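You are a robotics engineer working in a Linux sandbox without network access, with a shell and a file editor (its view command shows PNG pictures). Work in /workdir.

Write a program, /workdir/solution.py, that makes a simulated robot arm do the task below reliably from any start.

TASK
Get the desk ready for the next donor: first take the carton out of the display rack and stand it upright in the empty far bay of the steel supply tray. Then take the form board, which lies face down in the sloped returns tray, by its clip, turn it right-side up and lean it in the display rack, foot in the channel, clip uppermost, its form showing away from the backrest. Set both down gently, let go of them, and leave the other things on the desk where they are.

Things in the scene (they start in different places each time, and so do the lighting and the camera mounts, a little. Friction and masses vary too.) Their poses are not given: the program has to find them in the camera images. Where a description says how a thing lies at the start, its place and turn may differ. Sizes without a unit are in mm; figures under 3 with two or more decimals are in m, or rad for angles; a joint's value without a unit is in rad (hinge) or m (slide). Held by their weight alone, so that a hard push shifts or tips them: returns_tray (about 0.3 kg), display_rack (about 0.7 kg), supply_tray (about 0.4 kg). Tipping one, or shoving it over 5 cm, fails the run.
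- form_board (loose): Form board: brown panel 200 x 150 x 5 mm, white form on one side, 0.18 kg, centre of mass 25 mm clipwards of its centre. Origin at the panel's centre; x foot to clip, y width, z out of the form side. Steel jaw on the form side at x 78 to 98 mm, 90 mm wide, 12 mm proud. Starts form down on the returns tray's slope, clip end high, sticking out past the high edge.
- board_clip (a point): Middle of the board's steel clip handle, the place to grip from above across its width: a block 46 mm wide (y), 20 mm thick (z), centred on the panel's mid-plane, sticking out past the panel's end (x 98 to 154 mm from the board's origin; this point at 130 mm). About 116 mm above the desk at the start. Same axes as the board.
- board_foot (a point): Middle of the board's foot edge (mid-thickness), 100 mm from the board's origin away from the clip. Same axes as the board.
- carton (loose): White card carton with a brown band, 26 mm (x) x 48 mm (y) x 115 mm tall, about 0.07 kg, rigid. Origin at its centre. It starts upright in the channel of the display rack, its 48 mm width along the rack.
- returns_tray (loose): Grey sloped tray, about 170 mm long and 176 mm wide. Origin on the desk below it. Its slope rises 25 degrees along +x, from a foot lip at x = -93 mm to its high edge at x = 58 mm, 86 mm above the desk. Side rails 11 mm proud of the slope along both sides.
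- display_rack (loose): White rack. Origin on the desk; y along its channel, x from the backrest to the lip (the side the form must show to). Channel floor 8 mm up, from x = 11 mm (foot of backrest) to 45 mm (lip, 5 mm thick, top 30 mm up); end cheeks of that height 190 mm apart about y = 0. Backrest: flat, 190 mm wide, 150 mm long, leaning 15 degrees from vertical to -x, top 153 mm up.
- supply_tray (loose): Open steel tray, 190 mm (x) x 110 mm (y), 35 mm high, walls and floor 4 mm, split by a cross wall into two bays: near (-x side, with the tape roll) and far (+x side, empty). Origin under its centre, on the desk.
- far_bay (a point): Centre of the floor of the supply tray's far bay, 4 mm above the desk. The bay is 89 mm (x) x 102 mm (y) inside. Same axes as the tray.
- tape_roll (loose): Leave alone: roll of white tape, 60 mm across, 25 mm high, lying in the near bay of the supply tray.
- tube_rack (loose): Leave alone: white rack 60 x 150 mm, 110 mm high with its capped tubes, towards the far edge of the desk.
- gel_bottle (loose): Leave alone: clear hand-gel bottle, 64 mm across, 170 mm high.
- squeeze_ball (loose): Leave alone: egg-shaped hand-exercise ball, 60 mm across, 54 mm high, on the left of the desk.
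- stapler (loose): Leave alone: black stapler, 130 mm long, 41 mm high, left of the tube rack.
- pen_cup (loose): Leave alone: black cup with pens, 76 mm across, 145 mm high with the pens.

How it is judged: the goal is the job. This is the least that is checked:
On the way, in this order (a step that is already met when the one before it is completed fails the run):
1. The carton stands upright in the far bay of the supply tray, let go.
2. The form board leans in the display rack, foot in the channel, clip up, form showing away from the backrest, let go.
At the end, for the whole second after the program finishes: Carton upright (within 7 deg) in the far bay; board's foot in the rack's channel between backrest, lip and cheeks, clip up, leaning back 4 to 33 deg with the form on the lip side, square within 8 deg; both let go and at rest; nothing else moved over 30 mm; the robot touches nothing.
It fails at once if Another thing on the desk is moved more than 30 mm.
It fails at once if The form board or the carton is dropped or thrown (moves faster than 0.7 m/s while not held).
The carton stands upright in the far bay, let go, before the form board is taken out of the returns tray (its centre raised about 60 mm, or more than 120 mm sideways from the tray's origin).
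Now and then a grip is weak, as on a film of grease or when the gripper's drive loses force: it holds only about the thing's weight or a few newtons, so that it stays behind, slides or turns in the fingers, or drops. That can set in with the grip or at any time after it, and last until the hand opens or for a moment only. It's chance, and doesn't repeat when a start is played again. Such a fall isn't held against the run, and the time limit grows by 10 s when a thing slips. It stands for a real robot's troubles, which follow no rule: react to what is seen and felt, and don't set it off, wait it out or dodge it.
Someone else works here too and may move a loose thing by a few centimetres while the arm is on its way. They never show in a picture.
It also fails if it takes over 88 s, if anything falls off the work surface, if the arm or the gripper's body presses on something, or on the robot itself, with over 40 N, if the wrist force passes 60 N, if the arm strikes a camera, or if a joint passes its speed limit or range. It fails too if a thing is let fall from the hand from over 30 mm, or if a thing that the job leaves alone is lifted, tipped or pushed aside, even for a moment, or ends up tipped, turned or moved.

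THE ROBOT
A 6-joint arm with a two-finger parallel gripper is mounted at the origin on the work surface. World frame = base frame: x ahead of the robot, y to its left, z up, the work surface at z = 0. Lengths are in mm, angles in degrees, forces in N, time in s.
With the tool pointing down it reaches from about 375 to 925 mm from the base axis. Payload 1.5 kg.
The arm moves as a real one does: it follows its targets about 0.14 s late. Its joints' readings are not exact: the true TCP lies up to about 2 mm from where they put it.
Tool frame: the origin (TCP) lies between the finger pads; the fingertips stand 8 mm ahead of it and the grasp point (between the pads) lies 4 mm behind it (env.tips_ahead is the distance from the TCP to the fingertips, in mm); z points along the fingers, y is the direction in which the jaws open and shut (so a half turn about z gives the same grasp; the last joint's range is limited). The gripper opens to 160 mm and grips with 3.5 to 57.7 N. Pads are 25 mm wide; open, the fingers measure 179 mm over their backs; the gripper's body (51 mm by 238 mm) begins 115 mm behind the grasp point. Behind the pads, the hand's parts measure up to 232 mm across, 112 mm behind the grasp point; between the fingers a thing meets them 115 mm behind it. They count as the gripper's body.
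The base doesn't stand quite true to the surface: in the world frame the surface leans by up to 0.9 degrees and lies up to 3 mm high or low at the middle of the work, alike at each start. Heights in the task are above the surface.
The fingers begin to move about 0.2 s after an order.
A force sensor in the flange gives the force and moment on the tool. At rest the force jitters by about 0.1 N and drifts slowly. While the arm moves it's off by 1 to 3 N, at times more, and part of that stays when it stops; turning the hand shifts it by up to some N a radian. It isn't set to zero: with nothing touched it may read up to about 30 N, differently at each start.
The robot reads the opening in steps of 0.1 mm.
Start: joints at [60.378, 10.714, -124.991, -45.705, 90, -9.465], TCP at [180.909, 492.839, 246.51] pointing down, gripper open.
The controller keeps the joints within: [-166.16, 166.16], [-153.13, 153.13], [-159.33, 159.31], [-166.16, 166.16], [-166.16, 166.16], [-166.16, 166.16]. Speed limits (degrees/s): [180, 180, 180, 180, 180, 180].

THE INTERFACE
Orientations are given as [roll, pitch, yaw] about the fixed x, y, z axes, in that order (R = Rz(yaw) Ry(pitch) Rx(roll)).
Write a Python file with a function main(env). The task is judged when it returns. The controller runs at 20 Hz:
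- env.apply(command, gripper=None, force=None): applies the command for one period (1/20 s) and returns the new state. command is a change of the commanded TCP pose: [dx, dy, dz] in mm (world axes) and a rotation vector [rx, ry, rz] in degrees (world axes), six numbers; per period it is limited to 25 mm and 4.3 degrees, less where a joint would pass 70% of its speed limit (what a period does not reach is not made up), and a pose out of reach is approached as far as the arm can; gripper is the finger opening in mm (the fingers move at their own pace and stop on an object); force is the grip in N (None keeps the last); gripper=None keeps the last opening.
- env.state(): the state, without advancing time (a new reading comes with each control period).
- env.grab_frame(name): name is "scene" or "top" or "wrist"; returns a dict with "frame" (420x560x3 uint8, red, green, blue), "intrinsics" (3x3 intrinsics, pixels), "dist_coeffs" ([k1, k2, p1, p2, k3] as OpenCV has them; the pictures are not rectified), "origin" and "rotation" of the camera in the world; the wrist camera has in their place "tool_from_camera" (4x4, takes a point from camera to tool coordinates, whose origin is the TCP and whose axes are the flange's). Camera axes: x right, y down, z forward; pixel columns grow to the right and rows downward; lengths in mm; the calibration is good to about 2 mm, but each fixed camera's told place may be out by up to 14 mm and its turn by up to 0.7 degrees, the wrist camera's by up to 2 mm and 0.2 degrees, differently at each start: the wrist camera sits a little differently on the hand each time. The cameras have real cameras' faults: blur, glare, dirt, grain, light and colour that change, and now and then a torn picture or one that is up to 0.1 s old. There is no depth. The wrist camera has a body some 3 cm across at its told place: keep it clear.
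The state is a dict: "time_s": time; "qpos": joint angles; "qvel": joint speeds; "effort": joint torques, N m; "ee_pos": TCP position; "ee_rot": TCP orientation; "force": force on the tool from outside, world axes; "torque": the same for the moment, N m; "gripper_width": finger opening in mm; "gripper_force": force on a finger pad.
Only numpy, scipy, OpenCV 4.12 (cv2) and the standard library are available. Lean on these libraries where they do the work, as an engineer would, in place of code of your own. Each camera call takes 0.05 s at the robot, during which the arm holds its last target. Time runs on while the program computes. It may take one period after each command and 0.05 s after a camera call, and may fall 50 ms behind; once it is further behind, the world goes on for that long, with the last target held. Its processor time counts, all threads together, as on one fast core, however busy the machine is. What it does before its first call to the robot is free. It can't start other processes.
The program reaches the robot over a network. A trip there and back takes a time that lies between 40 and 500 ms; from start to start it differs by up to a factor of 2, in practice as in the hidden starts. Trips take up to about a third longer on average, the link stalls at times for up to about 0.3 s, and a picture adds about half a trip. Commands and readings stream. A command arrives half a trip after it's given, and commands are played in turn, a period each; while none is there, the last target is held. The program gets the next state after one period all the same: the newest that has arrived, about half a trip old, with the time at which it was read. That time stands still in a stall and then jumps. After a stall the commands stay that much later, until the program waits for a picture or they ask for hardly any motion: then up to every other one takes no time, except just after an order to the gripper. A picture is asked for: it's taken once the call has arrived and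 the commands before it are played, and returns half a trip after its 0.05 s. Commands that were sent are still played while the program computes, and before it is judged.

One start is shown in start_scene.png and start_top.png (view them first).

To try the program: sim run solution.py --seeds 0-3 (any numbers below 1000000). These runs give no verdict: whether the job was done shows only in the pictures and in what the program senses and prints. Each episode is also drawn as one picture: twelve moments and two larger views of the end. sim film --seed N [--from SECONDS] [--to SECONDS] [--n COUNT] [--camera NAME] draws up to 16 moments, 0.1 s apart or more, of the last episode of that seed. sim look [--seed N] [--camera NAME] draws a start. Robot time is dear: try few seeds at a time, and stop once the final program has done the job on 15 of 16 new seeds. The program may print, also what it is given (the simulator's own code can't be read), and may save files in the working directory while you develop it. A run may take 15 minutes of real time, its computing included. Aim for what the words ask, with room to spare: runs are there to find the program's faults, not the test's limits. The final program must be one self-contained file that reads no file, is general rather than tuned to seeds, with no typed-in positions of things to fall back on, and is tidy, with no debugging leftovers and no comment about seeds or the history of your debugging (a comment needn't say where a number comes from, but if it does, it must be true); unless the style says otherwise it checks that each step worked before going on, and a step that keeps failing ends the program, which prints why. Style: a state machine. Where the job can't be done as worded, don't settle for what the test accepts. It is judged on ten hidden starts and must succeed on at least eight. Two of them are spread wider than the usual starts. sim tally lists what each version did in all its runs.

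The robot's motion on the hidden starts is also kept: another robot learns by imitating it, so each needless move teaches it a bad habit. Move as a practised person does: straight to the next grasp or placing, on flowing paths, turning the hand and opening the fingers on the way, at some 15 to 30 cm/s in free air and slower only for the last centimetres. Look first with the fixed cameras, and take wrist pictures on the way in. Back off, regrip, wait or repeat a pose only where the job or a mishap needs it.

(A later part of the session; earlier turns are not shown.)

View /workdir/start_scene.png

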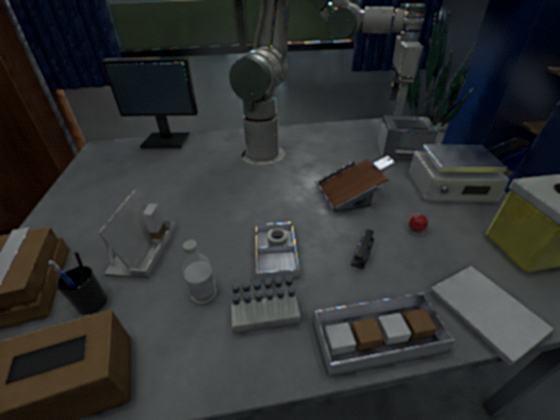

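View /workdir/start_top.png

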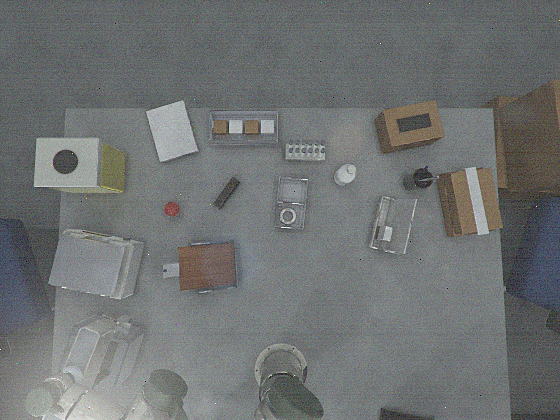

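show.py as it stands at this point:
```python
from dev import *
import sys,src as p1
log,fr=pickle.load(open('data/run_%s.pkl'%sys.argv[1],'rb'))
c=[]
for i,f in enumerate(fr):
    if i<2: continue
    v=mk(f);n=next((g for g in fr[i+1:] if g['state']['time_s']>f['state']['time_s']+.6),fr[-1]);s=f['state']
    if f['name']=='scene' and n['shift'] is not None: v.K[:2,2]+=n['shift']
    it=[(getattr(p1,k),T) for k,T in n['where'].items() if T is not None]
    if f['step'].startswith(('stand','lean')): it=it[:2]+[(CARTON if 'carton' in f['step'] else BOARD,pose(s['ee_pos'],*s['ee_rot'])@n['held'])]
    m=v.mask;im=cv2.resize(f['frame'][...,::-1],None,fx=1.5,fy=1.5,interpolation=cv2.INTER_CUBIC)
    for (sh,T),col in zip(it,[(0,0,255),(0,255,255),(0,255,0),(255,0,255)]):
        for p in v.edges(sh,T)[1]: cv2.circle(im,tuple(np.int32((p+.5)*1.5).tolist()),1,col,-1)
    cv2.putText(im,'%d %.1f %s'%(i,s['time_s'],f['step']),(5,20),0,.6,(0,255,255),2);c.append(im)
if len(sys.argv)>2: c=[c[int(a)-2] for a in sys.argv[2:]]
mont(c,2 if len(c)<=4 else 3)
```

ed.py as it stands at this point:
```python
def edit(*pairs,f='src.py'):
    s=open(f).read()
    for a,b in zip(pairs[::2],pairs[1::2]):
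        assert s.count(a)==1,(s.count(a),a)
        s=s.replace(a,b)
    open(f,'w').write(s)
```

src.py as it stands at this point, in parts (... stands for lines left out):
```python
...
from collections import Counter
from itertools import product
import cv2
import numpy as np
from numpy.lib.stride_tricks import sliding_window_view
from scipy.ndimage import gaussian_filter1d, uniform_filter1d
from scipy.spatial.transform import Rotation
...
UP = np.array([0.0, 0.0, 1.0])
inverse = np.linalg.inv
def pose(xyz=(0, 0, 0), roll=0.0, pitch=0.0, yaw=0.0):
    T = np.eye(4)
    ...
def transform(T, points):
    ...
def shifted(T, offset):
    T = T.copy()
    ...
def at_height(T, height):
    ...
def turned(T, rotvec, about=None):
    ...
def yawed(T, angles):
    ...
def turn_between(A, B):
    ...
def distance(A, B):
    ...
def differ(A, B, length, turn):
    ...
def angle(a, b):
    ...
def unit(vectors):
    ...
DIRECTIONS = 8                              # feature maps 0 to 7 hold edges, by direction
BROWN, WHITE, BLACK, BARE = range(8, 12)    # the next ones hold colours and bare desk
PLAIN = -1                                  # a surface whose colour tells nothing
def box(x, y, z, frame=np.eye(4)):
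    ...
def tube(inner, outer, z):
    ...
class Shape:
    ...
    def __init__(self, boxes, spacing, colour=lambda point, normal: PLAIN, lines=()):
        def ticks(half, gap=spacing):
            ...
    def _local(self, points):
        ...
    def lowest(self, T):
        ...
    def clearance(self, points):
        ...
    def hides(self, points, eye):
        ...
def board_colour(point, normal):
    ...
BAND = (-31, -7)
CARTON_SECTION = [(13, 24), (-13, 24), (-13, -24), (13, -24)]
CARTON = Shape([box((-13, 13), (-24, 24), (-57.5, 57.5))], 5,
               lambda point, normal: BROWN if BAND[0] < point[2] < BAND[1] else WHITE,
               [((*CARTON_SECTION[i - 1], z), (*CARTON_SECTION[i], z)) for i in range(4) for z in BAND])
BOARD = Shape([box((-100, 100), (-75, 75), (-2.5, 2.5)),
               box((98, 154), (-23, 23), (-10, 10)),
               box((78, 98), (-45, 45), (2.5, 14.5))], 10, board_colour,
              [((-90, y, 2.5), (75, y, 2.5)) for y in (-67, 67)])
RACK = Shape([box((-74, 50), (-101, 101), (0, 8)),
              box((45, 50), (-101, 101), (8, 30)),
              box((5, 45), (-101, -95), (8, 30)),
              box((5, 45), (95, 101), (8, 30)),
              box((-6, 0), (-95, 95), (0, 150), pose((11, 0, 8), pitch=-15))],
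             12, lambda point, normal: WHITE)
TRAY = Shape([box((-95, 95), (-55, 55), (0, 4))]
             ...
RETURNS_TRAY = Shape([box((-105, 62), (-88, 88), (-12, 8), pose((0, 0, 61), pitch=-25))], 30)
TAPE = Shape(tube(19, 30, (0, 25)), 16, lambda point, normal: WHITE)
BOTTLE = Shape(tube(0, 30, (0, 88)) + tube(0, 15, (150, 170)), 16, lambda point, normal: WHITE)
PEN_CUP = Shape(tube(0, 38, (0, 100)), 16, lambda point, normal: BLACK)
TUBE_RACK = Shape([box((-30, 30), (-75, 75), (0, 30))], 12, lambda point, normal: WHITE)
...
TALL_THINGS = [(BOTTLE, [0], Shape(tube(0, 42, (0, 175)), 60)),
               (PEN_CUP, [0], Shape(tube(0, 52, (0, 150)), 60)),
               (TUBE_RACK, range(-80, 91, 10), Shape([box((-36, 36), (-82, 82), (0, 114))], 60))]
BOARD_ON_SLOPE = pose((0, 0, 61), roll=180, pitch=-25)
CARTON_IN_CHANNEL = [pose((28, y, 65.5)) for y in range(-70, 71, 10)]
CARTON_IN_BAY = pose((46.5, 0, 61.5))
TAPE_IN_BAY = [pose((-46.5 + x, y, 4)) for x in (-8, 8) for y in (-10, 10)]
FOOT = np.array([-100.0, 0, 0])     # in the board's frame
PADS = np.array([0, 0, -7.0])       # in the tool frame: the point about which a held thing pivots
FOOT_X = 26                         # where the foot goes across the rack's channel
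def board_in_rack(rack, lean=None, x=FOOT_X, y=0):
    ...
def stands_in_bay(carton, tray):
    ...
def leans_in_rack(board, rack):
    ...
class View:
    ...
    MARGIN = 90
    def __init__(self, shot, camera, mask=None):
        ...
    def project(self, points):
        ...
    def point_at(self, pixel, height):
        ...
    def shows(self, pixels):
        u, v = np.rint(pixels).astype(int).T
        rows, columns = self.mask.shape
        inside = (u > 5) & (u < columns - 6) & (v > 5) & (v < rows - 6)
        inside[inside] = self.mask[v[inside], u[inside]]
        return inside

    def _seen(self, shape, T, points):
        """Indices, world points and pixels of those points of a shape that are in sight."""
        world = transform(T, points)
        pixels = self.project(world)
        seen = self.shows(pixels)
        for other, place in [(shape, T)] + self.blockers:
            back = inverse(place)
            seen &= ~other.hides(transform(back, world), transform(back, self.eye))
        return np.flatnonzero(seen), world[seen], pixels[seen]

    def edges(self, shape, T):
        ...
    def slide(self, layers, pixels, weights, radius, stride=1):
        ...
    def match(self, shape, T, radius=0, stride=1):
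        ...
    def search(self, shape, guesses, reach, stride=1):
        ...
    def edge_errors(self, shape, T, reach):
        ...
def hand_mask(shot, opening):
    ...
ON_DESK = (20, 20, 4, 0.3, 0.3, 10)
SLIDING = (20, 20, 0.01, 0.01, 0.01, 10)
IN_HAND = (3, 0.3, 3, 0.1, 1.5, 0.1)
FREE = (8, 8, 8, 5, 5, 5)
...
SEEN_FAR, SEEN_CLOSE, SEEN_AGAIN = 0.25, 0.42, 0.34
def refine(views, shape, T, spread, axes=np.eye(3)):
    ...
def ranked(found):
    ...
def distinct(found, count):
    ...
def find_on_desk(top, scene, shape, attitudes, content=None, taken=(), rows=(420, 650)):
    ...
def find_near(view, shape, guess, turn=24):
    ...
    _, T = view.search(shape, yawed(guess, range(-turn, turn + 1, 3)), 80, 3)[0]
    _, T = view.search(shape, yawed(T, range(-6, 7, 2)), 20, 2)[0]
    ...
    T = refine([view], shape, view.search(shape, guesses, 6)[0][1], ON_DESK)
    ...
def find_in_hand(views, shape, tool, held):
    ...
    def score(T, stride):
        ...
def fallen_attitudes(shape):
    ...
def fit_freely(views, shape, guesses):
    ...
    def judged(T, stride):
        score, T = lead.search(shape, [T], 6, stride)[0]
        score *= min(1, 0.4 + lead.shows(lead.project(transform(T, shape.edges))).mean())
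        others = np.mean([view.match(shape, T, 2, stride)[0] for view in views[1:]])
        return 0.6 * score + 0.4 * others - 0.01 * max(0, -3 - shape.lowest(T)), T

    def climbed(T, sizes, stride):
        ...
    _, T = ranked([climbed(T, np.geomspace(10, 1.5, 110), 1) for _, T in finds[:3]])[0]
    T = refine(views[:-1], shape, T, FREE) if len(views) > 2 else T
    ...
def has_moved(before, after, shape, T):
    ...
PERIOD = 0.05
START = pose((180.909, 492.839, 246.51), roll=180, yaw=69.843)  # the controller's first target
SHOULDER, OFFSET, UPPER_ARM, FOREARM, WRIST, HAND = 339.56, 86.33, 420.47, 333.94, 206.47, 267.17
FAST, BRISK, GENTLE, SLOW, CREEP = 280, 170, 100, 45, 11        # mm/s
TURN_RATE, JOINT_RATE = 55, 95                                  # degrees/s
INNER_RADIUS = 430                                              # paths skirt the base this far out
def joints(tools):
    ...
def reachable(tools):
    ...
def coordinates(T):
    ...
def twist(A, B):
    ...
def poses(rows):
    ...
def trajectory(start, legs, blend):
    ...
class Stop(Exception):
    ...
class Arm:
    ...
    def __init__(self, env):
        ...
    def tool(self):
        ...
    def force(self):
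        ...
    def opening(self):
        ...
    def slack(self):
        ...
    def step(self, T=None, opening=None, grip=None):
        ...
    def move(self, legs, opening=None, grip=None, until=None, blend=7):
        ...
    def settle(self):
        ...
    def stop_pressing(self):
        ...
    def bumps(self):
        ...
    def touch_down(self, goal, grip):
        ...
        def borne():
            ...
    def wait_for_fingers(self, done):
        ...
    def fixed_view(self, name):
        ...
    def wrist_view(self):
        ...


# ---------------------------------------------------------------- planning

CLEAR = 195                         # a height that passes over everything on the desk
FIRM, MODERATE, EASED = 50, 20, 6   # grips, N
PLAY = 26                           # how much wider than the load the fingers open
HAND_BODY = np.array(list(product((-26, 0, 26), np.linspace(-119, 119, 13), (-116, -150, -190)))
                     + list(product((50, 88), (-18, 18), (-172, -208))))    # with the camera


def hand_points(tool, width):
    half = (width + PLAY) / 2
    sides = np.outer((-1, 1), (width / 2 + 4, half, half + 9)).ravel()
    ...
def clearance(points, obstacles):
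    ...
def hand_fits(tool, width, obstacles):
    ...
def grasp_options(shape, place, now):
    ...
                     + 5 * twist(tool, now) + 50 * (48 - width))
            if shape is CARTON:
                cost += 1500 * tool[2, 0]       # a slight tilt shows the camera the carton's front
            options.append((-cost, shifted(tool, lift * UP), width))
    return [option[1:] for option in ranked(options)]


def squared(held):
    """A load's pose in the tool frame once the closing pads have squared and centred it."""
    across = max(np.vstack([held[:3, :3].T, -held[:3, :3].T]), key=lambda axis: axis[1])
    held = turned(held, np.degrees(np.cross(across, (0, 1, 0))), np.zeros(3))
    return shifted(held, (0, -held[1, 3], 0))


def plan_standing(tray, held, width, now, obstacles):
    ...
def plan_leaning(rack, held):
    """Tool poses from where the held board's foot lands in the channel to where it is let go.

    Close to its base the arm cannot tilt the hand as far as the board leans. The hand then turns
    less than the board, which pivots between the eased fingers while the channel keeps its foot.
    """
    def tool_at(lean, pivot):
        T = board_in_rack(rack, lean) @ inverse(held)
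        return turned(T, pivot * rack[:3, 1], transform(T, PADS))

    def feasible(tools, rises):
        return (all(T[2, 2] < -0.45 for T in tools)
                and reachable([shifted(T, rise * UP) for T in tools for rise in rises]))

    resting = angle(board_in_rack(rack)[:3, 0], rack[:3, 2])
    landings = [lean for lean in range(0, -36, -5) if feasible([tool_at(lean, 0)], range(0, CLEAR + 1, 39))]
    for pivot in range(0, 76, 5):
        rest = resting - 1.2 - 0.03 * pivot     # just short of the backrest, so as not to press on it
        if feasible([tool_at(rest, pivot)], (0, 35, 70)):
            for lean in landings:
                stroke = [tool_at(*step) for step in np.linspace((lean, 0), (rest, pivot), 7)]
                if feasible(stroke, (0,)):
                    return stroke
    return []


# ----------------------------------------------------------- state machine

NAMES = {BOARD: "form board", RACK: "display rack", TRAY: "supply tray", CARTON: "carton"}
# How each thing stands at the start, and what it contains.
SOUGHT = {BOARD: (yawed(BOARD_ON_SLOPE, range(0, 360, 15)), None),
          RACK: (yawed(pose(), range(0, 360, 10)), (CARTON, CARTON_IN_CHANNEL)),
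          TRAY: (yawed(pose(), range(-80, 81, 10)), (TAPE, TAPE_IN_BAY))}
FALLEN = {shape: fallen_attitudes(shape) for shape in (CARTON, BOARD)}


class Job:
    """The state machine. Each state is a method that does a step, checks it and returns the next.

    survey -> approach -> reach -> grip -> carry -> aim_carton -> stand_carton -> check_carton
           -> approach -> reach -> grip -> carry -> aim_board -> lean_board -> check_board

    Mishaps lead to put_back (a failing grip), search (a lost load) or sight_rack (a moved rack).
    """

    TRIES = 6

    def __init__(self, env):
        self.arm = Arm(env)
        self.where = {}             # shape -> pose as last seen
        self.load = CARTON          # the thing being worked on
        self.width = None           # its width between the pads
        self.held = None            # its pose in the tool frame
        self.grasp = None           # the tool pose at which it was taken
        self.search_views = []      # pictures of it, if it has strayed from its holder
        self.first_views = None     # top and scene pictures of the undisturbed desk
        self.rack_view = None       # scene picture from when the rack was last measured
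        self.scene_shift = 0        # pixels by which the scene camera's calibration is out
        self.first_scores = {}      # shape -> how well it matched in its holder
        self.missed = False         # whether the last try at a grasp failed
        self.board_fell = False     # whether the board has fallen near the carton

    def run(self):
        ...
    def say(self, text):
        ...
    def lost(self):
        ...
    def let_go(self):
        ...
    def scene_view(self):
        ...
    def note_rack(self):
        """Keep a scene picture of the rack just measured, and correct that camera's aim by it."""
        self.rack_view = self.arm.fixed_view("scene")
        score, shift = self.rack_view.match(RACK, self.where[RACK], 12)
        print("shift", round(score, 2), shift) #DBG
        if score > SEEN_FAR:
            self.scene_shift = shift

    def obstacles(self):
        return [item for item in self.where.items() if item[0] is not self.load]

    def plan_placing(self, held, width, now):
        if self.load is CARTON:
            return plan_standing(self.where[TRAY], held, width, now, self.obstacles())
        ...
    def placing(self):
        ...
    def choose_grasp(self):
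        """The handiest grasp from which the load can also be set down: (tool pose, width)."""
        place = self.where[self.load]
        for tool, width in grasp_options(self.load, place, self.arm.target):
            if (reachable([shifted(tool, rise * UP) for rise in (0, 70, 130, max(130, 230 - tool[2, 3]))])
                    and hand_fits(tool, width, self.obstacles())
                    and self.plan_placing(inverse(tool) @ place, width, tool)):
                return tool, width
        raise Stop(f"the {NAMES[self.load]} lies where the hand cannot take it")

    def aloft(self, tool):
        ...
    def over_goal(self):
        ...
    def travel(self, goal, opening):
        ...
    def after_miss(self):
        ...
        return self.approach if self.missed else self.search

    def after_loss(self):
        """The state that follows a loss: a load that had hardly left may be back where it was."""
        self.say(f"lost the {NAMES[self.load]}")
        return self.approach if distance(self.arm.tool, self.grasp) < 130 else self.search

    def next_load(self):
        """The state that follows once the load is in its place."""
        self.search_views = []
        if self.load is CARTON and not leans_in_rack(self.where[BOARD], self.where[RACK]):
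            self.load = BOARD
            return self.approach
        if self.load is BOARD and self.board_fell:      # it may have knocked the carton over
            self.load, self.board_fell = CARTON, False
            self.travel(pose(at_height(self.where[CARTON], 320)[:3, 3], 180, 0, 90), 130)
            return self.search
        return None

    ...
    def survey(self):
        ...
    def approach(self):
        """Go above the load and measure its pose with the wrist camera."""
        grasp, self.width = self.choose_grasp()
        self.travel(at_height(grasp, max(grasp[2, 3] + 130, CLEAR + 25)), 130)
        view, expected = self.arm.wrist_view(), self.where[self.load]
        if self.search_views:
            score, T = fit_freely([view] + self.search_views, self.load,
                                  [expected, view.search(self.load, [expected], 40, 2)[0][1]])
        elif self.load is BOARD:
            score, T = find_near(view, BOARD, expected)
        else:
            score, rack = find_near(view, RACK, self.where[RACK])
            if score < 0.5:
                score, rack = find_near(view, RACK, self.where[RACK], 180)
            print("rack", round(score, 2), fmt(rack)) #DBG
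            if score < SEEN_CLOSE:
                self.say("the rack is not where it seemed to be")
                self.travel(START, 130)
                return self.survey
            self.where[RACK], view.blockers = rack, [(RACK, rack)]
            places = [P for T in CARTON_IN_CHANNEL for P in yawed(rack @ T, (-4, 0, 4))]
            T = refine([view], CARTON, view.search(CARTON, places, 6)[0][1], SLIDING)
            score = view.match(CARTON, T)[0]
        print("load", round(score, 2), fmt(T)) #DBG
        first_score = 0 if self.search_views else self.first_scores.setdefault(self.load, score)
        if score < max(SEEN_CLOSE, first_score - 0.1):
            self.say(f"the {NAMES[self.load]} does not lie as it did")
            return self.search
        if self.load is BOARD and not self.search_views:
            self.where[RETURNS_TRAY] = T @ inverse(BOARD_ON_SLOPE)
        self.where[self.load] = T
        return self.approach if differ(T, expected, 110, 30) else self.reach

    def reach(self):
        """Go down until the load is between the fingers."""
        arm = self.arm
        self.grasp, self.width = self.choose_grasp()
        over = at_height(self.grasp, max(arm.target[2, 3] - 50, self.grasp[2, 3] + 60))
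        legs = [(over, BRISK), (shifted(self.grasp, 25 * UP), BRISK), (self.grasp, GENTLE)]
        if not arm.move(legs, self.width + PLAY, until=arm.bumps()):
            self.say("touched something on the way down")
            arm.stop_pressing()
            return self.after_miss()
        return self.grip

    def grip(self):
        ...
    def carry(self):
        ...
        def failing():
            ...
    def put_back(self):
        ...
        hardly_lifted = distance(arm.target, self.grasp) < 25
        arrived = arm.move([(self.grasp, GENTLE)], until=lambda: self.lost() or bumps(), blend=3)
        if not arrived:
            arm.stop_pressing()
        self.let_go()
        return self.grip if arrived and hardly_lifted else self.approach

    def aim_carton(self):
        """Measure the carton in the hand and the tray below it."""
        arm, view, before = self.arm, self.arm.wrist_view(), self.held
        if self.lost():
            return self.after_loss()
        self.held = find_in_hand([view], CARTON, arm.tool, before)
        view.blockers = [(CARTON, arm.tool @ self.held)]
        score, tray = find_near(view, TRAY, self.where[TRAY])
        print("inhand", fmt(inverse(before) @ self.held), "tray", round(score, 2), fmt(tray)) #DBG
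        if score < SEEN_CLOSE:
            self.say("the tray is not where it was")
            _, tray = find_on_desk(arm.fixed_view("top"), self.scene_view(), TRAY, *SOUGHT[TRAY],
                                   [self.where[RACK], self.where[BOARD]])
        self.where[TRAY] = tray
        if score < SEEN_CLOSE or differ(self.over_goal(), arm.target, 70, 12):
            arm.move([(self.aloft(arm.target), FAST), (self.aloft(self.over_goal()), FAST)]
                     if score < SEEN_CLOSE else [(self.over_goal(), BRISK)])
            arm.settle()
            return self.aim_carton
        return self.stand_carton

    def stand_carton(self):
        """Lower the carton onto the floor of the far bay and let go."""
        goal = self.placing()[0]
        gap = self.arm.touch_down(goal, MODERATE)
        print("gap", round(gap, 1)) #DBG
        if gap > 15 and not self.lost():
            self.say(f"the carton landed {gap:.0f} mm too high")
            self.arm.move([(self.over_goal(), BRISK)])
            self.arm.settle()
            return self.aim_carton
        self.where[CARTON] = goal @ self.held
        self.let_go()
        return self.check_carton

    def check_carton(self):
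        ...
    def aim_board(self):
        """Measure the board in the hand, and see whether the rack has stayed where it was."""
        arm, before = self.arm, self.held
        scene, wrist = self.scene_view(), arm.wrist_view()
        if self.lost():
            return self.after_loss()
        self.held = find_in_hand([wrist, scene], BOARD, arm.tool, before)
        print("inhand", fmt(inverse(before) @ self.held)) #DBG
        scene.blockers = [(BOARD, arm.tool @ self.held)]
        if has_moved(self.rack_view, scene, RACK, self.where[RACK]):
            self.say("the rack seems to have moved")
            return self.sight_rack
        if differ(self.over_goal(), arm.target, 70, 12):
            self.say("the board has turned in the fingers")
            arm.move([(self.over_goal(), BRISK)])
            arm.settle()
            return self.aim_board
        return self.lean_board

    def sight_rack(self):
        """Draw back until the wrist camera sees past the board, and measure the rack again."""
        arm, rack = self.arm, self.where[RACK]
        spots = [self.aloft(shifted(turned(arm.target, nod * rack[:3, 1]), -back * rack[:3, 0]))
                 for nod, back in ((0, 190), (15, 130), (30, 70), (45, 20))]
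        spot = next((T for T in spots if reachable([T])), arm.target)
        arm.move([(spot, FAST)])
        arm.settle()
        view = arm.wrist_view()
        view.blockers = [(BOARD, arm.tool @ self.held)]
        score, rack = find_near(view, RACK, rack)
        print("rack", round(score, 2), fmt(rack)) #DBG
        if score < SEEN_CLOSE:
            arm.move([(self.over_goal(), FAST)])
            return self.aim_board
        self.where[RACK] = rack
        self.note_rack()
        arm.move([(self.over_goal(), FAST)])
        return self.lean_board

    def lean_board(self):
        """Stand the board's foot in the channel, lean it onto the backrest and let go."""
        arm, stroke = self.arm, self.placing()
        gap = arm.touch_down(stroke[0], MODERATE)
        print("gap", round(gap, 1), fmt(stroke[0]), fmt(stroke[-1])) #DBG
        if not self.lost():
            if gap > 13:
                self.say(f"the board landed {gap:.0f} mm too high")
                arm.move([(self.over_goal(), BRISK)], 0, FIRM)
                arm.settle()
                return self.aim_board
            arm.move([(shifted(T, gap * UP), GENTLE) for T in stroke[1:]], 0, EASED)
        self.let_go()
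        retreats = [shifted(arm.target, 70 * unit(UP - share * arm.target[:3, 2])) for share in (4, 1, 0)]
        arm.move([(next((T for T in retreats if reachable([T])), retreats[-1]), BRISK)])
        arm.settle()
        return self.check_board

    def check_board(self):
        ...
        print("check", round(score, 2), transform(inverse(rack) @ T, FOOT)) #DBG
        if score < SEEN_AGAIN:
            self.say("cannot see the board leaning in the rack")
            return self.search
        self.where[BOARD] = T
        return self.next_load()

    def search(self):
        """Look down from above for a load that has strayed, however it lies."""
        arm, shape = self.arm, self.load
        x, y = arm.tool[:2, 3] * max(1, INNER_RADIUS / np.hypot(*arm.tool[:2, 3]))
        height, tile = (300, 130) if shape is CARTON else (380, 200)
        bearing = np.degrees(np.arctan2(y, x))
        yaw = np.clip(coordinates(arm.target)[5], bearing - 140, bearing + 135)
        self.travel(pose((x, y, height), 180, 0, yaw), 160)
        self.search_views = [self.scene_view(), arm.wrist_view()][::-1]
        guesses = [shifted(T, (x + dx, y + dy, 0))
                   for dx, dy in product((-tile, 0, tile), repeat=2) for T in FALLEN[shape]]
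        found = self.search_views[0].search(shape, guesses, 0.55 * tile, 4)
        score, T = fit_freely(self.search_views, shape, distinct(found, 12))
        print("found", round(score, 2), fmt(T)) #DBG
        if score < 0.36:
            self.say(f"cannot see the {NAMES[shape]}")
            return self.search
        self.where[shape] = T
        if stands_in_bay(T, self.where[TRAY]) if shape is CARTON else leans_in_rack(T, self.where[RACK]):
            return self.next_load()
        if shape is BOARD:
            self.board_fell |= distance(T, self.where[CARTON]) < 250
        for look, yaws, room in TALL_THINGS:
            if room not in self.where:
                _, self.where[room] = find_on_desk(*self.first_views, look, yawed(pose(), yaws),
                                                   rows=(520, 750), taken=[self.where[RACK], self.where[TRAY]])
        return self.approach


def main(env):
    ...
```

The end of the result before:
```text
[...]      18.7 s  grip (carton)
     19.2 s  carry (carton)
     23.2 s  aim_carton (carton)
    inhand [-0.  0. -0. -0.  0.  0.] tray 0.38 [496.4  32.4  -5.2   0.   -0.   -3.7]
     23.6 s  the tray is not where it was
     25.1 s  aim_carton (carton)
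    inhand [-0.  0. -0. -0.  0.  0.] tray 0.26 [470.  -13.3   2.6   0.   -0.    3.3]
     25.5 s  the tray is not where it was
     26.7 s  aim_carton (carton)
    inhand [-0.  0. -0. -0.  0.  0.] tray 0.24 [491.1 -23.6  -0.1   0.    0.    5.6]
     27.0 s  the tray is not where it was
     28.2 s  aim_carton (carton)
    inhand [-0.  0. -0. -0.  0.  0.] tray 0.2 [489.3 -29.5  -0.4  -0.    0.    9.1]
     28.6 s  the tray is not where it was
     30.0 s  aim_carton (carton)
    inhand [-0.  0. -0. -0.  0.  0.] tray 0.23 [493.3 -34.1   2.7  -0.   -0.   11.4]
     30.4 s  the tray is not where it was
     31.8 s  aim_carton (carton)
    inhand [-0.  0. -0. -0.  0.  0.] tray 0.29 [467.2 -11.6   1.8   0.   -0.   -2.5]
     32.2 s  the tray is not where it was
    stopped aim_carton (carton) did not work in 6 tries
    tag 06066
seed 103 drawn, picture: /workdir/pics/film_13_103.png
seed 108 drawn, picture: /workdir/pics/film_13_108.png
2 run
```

```bash
cd /workdir; python3 show.py 92213 4 5 6 7 10 13; mv m.png m2.png; python3 show.py 06066 5 6 7 10 13 16; python3 -c "
import cv2,numpy as np
cv2.imwrite('m.png',cv2.resize(np.vstack([cv2.imread('m2.png'),cv2.imread('m.png')[:630]]),None,fx=.7,fy=.7,interpolation=cv2.INTER_AREA))"
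```

View /workdir/m.png

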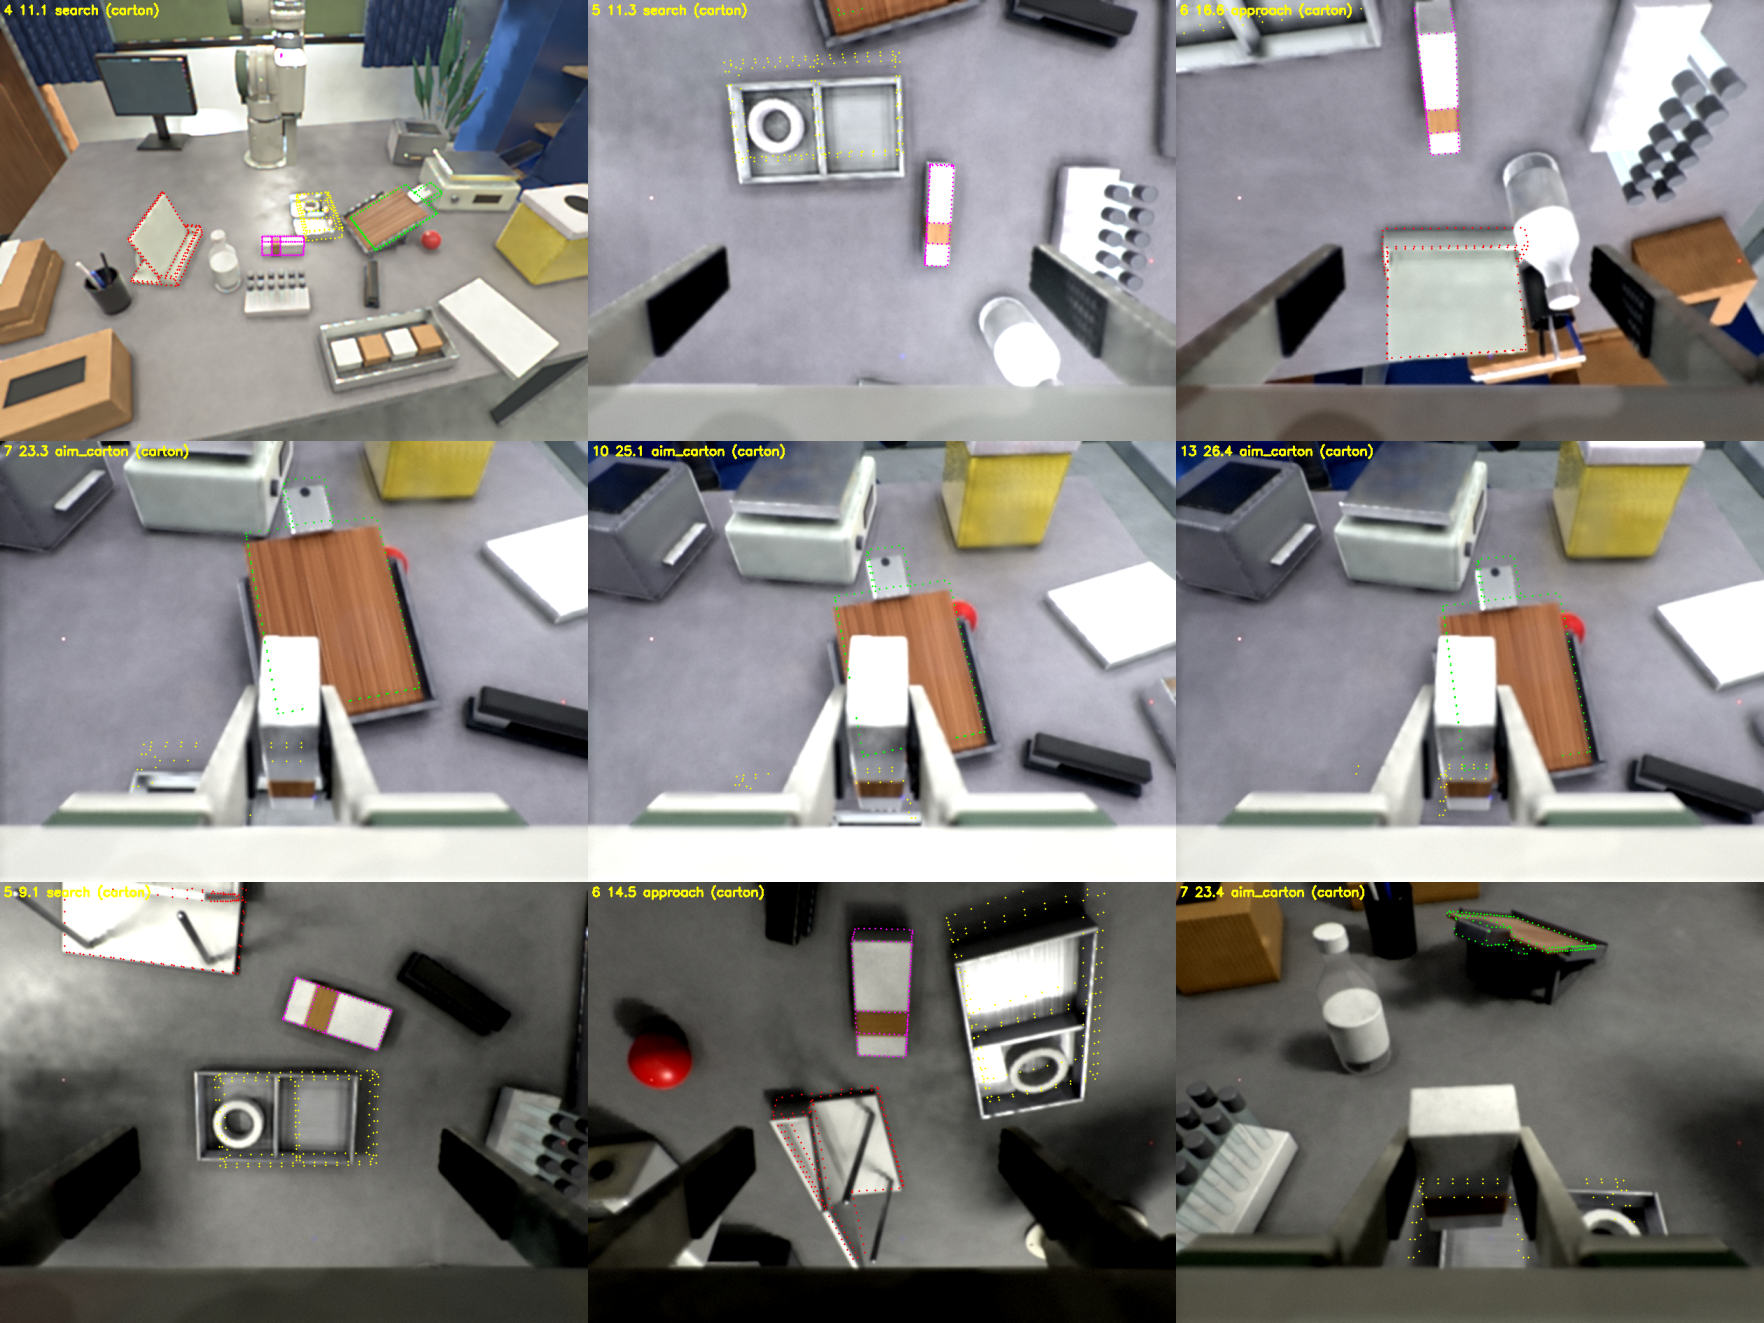

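```bash
cd /workdir; python3 - <<'E'
from ed import edit
s=open('src.py').read()
a=s.index('    def aim_carton');b=s.index('    def stand_carton')
s=s[:a]+'''    def aim_carton(self):
        """Measure the carton in the hand and the tray below it."""
        arm, view, before = self.arm, self.arm.wrist_view(), self.held
        if self.lost():
            return self.after_loss()
        self.held = find_in_hand([view], CARTON, arm.tool, before)
        view.blockers = [(CARTON, arm.tool @ self.held)]
        print("inhand", fmt(inverse(before) @ self.held)) #DBG
        if view.coverage(TRAY, self.where[TRAY]) > 0.45 or TRAY not in self.measured:
            if not self.measure(view, TRAY):
                self.say("cannot see the tray from here")
                return self.sight_holder
        if differ(self.held, before, 40, 10):
            return self.after_turning(self.aim_carton)
        return self.stand_carton

'''+s[b:]
a=s.index('        if differ(self.over_goal(), arm.target, 70, 12):');b=s.index('    def lean_board')
s=s[:a]+'''        return self.lean_board

'''+s[b:]
s=s.replace('''    def search(self):
''','''    def sight_holder(self):
        """Draw back until the wrist camera sees past the load, and measure the tray or the rack."""
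        arm, holder = self.arm, TRAY if self.load is CARTON else RACK
        centre, spots = transform(self.where[holder], holder.centre), []
        for nod in sorted(range(-45, 46, 15), key=abs):
            spot = self.aloft(arm.target @ pose(pitch=nod))
            eye, gaze = transform(spot, WRIST_EYE), spot[:3, :3] @ WRIST_GAZE
            if gaze[2] < -0.8:
                spots.append(shifted(spot, centre - eye - gaze * (centre - eye)[2] / gaze[2]))
        above = self.aloft(arm.target)
        arm.move([(above, FAST), (next((T for T in spots if reachable([T])), above), FAST)])
        arm.settle()
        view = arm.wrist_view()
        if self.lost():
            return self.after_loss()
        view.blockers = [(self.load, arm.tool @ self.held)]
        if not self.measure(view, holder, spread=(0, -140, 140)):
            self.say(f"cannot see the {NAMES[holder]}")
            return self.sight_holder
        arm.move([(self.aloft(self.placing()[0]), FAST), (self.over_goal(), FAST)])
        return self.stand_carton if self.load is CARTON else self.lean_board

    def search(self):
''')
open('src.py','w').write(s)
edit('''        scene.blockers = [(BOARD, arm.tool @ self.held)]
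''','''        if differ(self.held, before, 40, 10):
            return self.after_turning(self.aim_board)
        scene.blockers = [(BOARD, arm.tool @ self.held)]
''',"return self.sight_rack","return self.sight_holder",
"search (a lost load) or sight_rack (a moved rack).","search (a lost load) or sight_holder (a tray or\n    rack that has moved or is out of sight).",
'''    def next_load(self):''','''    def after_turning(self, aim):
        """Bring a load that has turned in the fingers upright again, then aim once more."""
        self.say(f"the {NAMES[self.load]} has turned in the fingers")
        self.arm.move([(self.over_goal(), BRISK)])
        self.arm.settle()
        return aim

    def next_load(self):''',
'''    def obstacles(self):''','''    def measure(self, view, holder, spread=(0,), least=SEEN_CLOSE):
        """Update the tray's or the rack's pose from a wrist picture; return whether it was seen."""
        score, T = ranked([find_near(view, holder, shifted(self.where[holder], (x, y, 0)))
                           for x, y in product(spread, repeat=2)])[0]
        print(NAMES[holder], round(score, 2), round(view.coverage(holder, T), 2), fmt(T)) #DBG
        if score < least or view.coverage(holder, T) < 0.4:
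            return False
        self.where[holder] = T
        self.measured.add(holder)
        if holder is RACK:
            self.note_rack()
        return True

    def obstacles(self):''',
'''        self.first_scores = {} ''','''        self.measured = set()       # holders that the wrist camera has measured for a placing
        self.first_scores = {} ''',
'''    def _seen(self''','''    def coverage(self, shape, T):
        """The share of a shape that lies in the usable part of the picture."""
        return self.shows(self.project(transform(T, shape.edges))).mean()

    def _seen(self''',"lead.shows(lead.project(transform(T, shape.edges))).mean()","lead.coverage(shape, T)",
'''        self.search_views = [self.scene_view(), arm.wrist_view()][::-1]
''','''        scene, wrist = self.scene_view(), arm.wrist_view()
        self.search_views = [wrist, scene]
        for holder in (TRAY, RACK):
            self.measure(wrist, holder, least=0.52)
''',"found = self.search_views[0].search","found = wrist.search",
'''HAND_BODY =''','''WRIST_EYE = np.array([68.0, 0, -190])           # the wrist camera in the tool frame
WRIST_GAZE = unit(np.array([-0.1, 0, 1]))       # a line of sight that passes the fingers
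HAND_BODY =''',
"self.travel(at_height(grasp, max(grasp[2, 3] + 130, CLEAR + 25)), 130)","self.travel(hover_pose(grasp), 130)",
"reachable([shifted(tool, rise * UP) for rise in (0, 70, 130, max(130, 230 - tool[2, 3]))])","reachable([tool, shifted(tool, 70 * UP), shifted(tool, 130 * UP), hover_pose(tool)])",
'''def squared(''','''def hover_pose(grasp):
    """Where the hand looks from: above the grasp, and drawn back along the fingers if that is low."""
    above = shifted(grasp, 130 * UP)
    return above @ pose((0, 0, max(0, CLEAR + 20 - above[2, 3]) / above[2, 2]))


def squared(''',"arm.target[2, 3] - 50","arm.target[2, 3] - 40")
E
. ./inj.sh; mkinj drop_carton.py carton 40 "56,None" 5; mkinj drop_board.py form 36 "54,None" 5; sim run drop_carton.py --seeds 103,108;  sim run drop_board.py --seeds 114,117
```

```text
seed 103: ran (41.85 s, 7.01 s of it while the program computed)
  peaks (forces smoothed over 0.04 s; joint_speed as a share of its limit): {'wrist_N': 9.39, 'joint_speed': 0.33}
  printed:
      0.0 s  survey (carton)
    form board 0.69 [540.7 303.9  61.  180.  -25.   99. ]
    display rack 0.53 [ 533.8 -309.8   -0.     0.     0.    73. ]
    supply tray 0.5 [443.6 105.7   0.    0.    0.   -3. ]
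      2.1 s  approach (carton)
    rack 0.62 [ 529.3 -334.9    1.6    0.     0.1   73.6]
    load 0.58 [ 557.  -311.7   67.     0.     0.1   72.7]
      6.6 s  reach (carton)
      7.9 s  grip (carton)
    shift 0.41 [-3.  0.]
      8.4 s  carry (carton)
    INJECT
     11.1 s  the grip gave way
     11.1 s  lost the carton
     11.1 s  search (carton)
    supply tray 0.61 1.0 [443.   80.    0.   -0.   -0.1  -3.5]
    display rack 0.0 0.0 [ 529.3 -334.9   -1.4    0.     0.1   42.6]
    found 0.65 [496.7 -11.   37.    6.9  67.1  90.3]
     15.6 s  approach (carton)
    load 0.68 [496.  -10.5  39.2   2.5  67.2  86.1]
     18.1 s  reach (carton)
     19.6 s  grip (carton)
     20.4 s  carry (carton)
     23.5 s  aim_carton (carton)
    inhand [-3.1  0.   0.3  0.   4.1  0. ]
    supply tray 0.6 0.7 [445.7  81.3   1.8  -0.1  -0.1  -3.4]
     23.9 s  stand_carton (carton)
    gap 2.2
     25.6 s  check_carton (carton)
    check 0.49 [ 8.7  0.7  2.3  0.  -0.  -3. ]
     25.9 s  approach (form board)
    load 0.74 [ 540.6  280.1   64.6 -180.   -25.    99.1]
     28.5 s  reach (form board)
     29.8 s  grip (form board)
     30.3 s  carry (form board)
     34.8 s  aim_board (form board)
    inhand [0. 0. 0. 0. 0. 0.]
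    moved? 0.75 [0. 0.]
     35.3 s  lean_board (form board)
    gap -0.4 [ 537.4 -307.6  234.7 -180.   -34.9   73.6] [ 517.5 -375.3  224.1 -180.   -53.1   73.6]
     40.1 s  check_board (form board)
    check 0.54 [42. -0.  8.]
     40.5 s  done
    tag 92213
seed 108: ran (41.74 s, 5.82 s of it while the program computed)
  peaks (forces smoothed over 0.04 s; joint_speed as a share of its limit): {'wrist_N': 14.12, 'joint_speed': 0.45}
  printed:
      0.0 s  survey (carton)
    form board 0.67 [ 437.  -407.7   61.   180.   -25.    51. ]
    display rack 0.5 [354.5 295.6  -0.    0.    0.   80. ]
    supply tray 0.52 [497.7  28.4   0.    0.    0.   -3. ]
      1.2 s  approach (carton)
    rack 0.62 [355.6 297.9  -2.4   0.1   0.1  78.7]
    load 0.66 [306.4 336.   63.1   0.1   0.1  77.9]
      3.2 s  reach (carton)
      4.6 s  grip (carton)
    shift 0.44 [ 1. -5.]
      5.1 s  carry (carton)
    INJECT
      7.8 s  the grip gave way
      7.8 s  lost the carton
      7.8 s  search (carton)
    supply tray 0.64 1.0 [471.8  33.7  -1.1   0.    0.1  -5.5]
    display rack 0.66 0.19 [350.9 298.5  -4.8   0.    0.   78.6]
    found 0.7 [598.  135.7  24.8  86.3  -0.6 107.9]
     12.2 s  approach (carton)
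    load 0.66 [597.4 134.8  27.4  90.2   0.1 108. ]
     15.3 s  reach (carton)
     17.0 s  grip (carton)
     17.6 s  carry (carton)
     21.6 s  aim_carton (carton)
    inhand [-0. -0.  0. -0.  0.  0.]
     21.9 s  stand_carton (carton)
    gap 1.3
     23.9 s  check_carton (carton)
    check 0.57 [ 3.3 -0.3  2.4 -0.4  0.1  0.5]
     24.2 s  approach (form board)
    load 0.74 [ 431.4 -400.3   60.9 -179.9  -25.3   50.3]
     27.3 s  reach (form board)
     28.6 s  grip (form board)
     29.2 s  carry (form board)
     33.9 s  aim_board (form board)
    inhand [ 0.  0.  0. -0.  0. -0.]
    moved? 0.67 [0. 0.]
     34.7 s  lean_board (form board)
    gap -0.6 [ 365.2  344.6  229.6 -179.9  -29.9   78.6] [ 347.6  256.6  218.7 -179.9  -17.1   78.7]
     39.8 s  check_board (form board)
    check 0.53 [22. -0.  8.]
     40.4 s  done
    tag 06066
seed 103 drawn, picture: /workdir/pics/film_15_103.png
seed 108 drawn, picture: /workdir/pics/film_15_108.png
2 run
seed 114: ran (42.58 s, 5.54 s of it while the program computed)
  peaks (forces smoothed over 0.04 s; joint_speed as a share of its limit): {'wrist_N': 12.92, 'joint_speed': 0.34}
  printed:
      0.0 s  survey (carton)
    form board 0.63 [468.3 344.4  61.  180.  -25.   96. ]
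    display rack 0.51 [ 423.2 -418.4   -0.     0.     0.    70. ]
    supply tray 0.57 [469.3 -25.7   0.    0.    0.    0. ]
      1.6 s  approach (carton)
    rack 0.67 [ 432.8 -396.8   -0.3   -0.1   -0.1   71.1]
    load 0.65 [ 460.4 -377.4   65.3   -0.1   -0.1   73.3]
      6.2 s  reach (carton)
      7.6 s  grip (carton)
    shift 0.36 [ 3. -4.]
      8.1 s  carry (carton)
     11.3 s  aim_carton (carton)
    inhand [ 0.  0.  0. -0.  0.  0.]
    supply tray 0.64 1.0 [474.2  -7.1  -1.3   0.    0.1   0.4]
     11.7 s  stand_carton (carton)
    gap 2.1
     13.5 s  check_carton (carton)
    check 0.71 [-0.1  0.5  1.6 -0.   0.2  0.1]
     13.7 s  approach (form board)
    load 0.7 [ 477.7  354.7   61.8 -179.8  -25.4   95.7]
     16.8 s  reach (form board)
     18.1 s  grip (form board)
     18.7 s  carry (form board)
    INJECT
     21.4 s  the grip gave way
     21.4 s  lost the form board
     21.4 s  search (form board)
    supply tray 0.48 1.0 [482.2   2.7  -5.8   0.1   0.1  -1.2]
    display rack 0.0 0.0 [ 432.8 -396.8   -3.3   -0.1   -0.1   40.1]
    found 0.68 [478.5 337.7  62.7 177.9 -18.6  99.4]
     25.4 s  approach (form board)
    load 0.68 [ 480.1  336.4   66.3 -179.7  -19.9   98.5]
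     27.9 s  reach (form board)
     29.1 s  grip (form board)
     29.6 s  carry (form board)
     34.6 s  aim_board (form board)
    inhand [ 3.   0.  28.4  0.  12.9  0. ]
     35.3 s  the form board has turned in the fingers
     36.1 s  aim_board (form board)
    inhand [ 0.  0.  0.  0.  0. -0.]
    moved? 0.75 [0. 0.]
     36.6 s  lean_board (form board)
    gap 7.3 [ 441.2 -371.4  232.6  179.9  -22.2   71.1] [ 418.4 -438.   221.6  179.9  -40.5   71.1]
     40.8 s  check_board (form board)
    check 0.67 [38.  0.  8.]
     41.2 s  done
    tag 04138
seed 117: ran (25.88 s, 6.16 s of it while the program computed)
  peaks (forces smoothed over 0.04 s; joint_speed as a share of its limit): {'wrist_N': 9.05, 'joint_speed': 0.48}
  printed:
      0.0 s  survey (carton)
    form board 0.65 [ 489.1 -421.3   61.   180.   -25.    69. ]
    display rack 0.49 [438.6 274.2  -0.    0.    0.   67. ]
    supply tray 0.46 [541.9  51.6   0.    0.    0.    3. ]
      1.4 s  approach (carton)
    rack 0.58 [440.2 262.   -1.4  -0.1   0.   68.5]
    load 0.61 [409.5 305.1  64.   -0.1   0.   69.5]
      3.6 s  reach (carton)
      5.0 s  grip (carton)
    shift 0.44 [-1. -3.]
      5.6 s  carry (carton)
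      8.6 s  aim_carton (carton)
    inhand [-0. -0.  0. -0.  0. -0.]
    supply tray 0.63 0.96 [548.1  43.4   3.   -0.1  -0.1   6.2]
      8.9 s  stand_carton (carton)
    gap -3.2
     11.1 s  check_carton (carton)
    check 0.55 [ 1.8  0.1 -0.3  0.1 -0.   0.3]
     11.3 s  approach (form board)
    load 0.71 [ 495.5 -436.3   58.  -179.9  -25.4   70.6]
     14.1 s  reach (form board)
     15.4 s  grip (form board)
     15.9 s  carry (form board)
    INJECT
     18.4 s  the grip gave way
     18.4 s  lost the form board
     18.4 s  search (form board)
    supply tray 0.6 0.43 [545.3  40.4   1.8  -0.1  -0.1   6.3]
    display rack 0.0 0.0 [440.2 262.   -4.4  -0.1   0.   37.5]
    found 0.67 [ 426.3 -176.     7.   179.7   -4.1  117.7]
     24.6 s  approach (form board)
    stopped the form board lies where the hand cannot take it
    tag 01172
seed 114 drawn, picture: /workdir/pics/film_17_114.png
seed 117 drawn, picture: /workdir/pics/film_17_117.png
2 run
```

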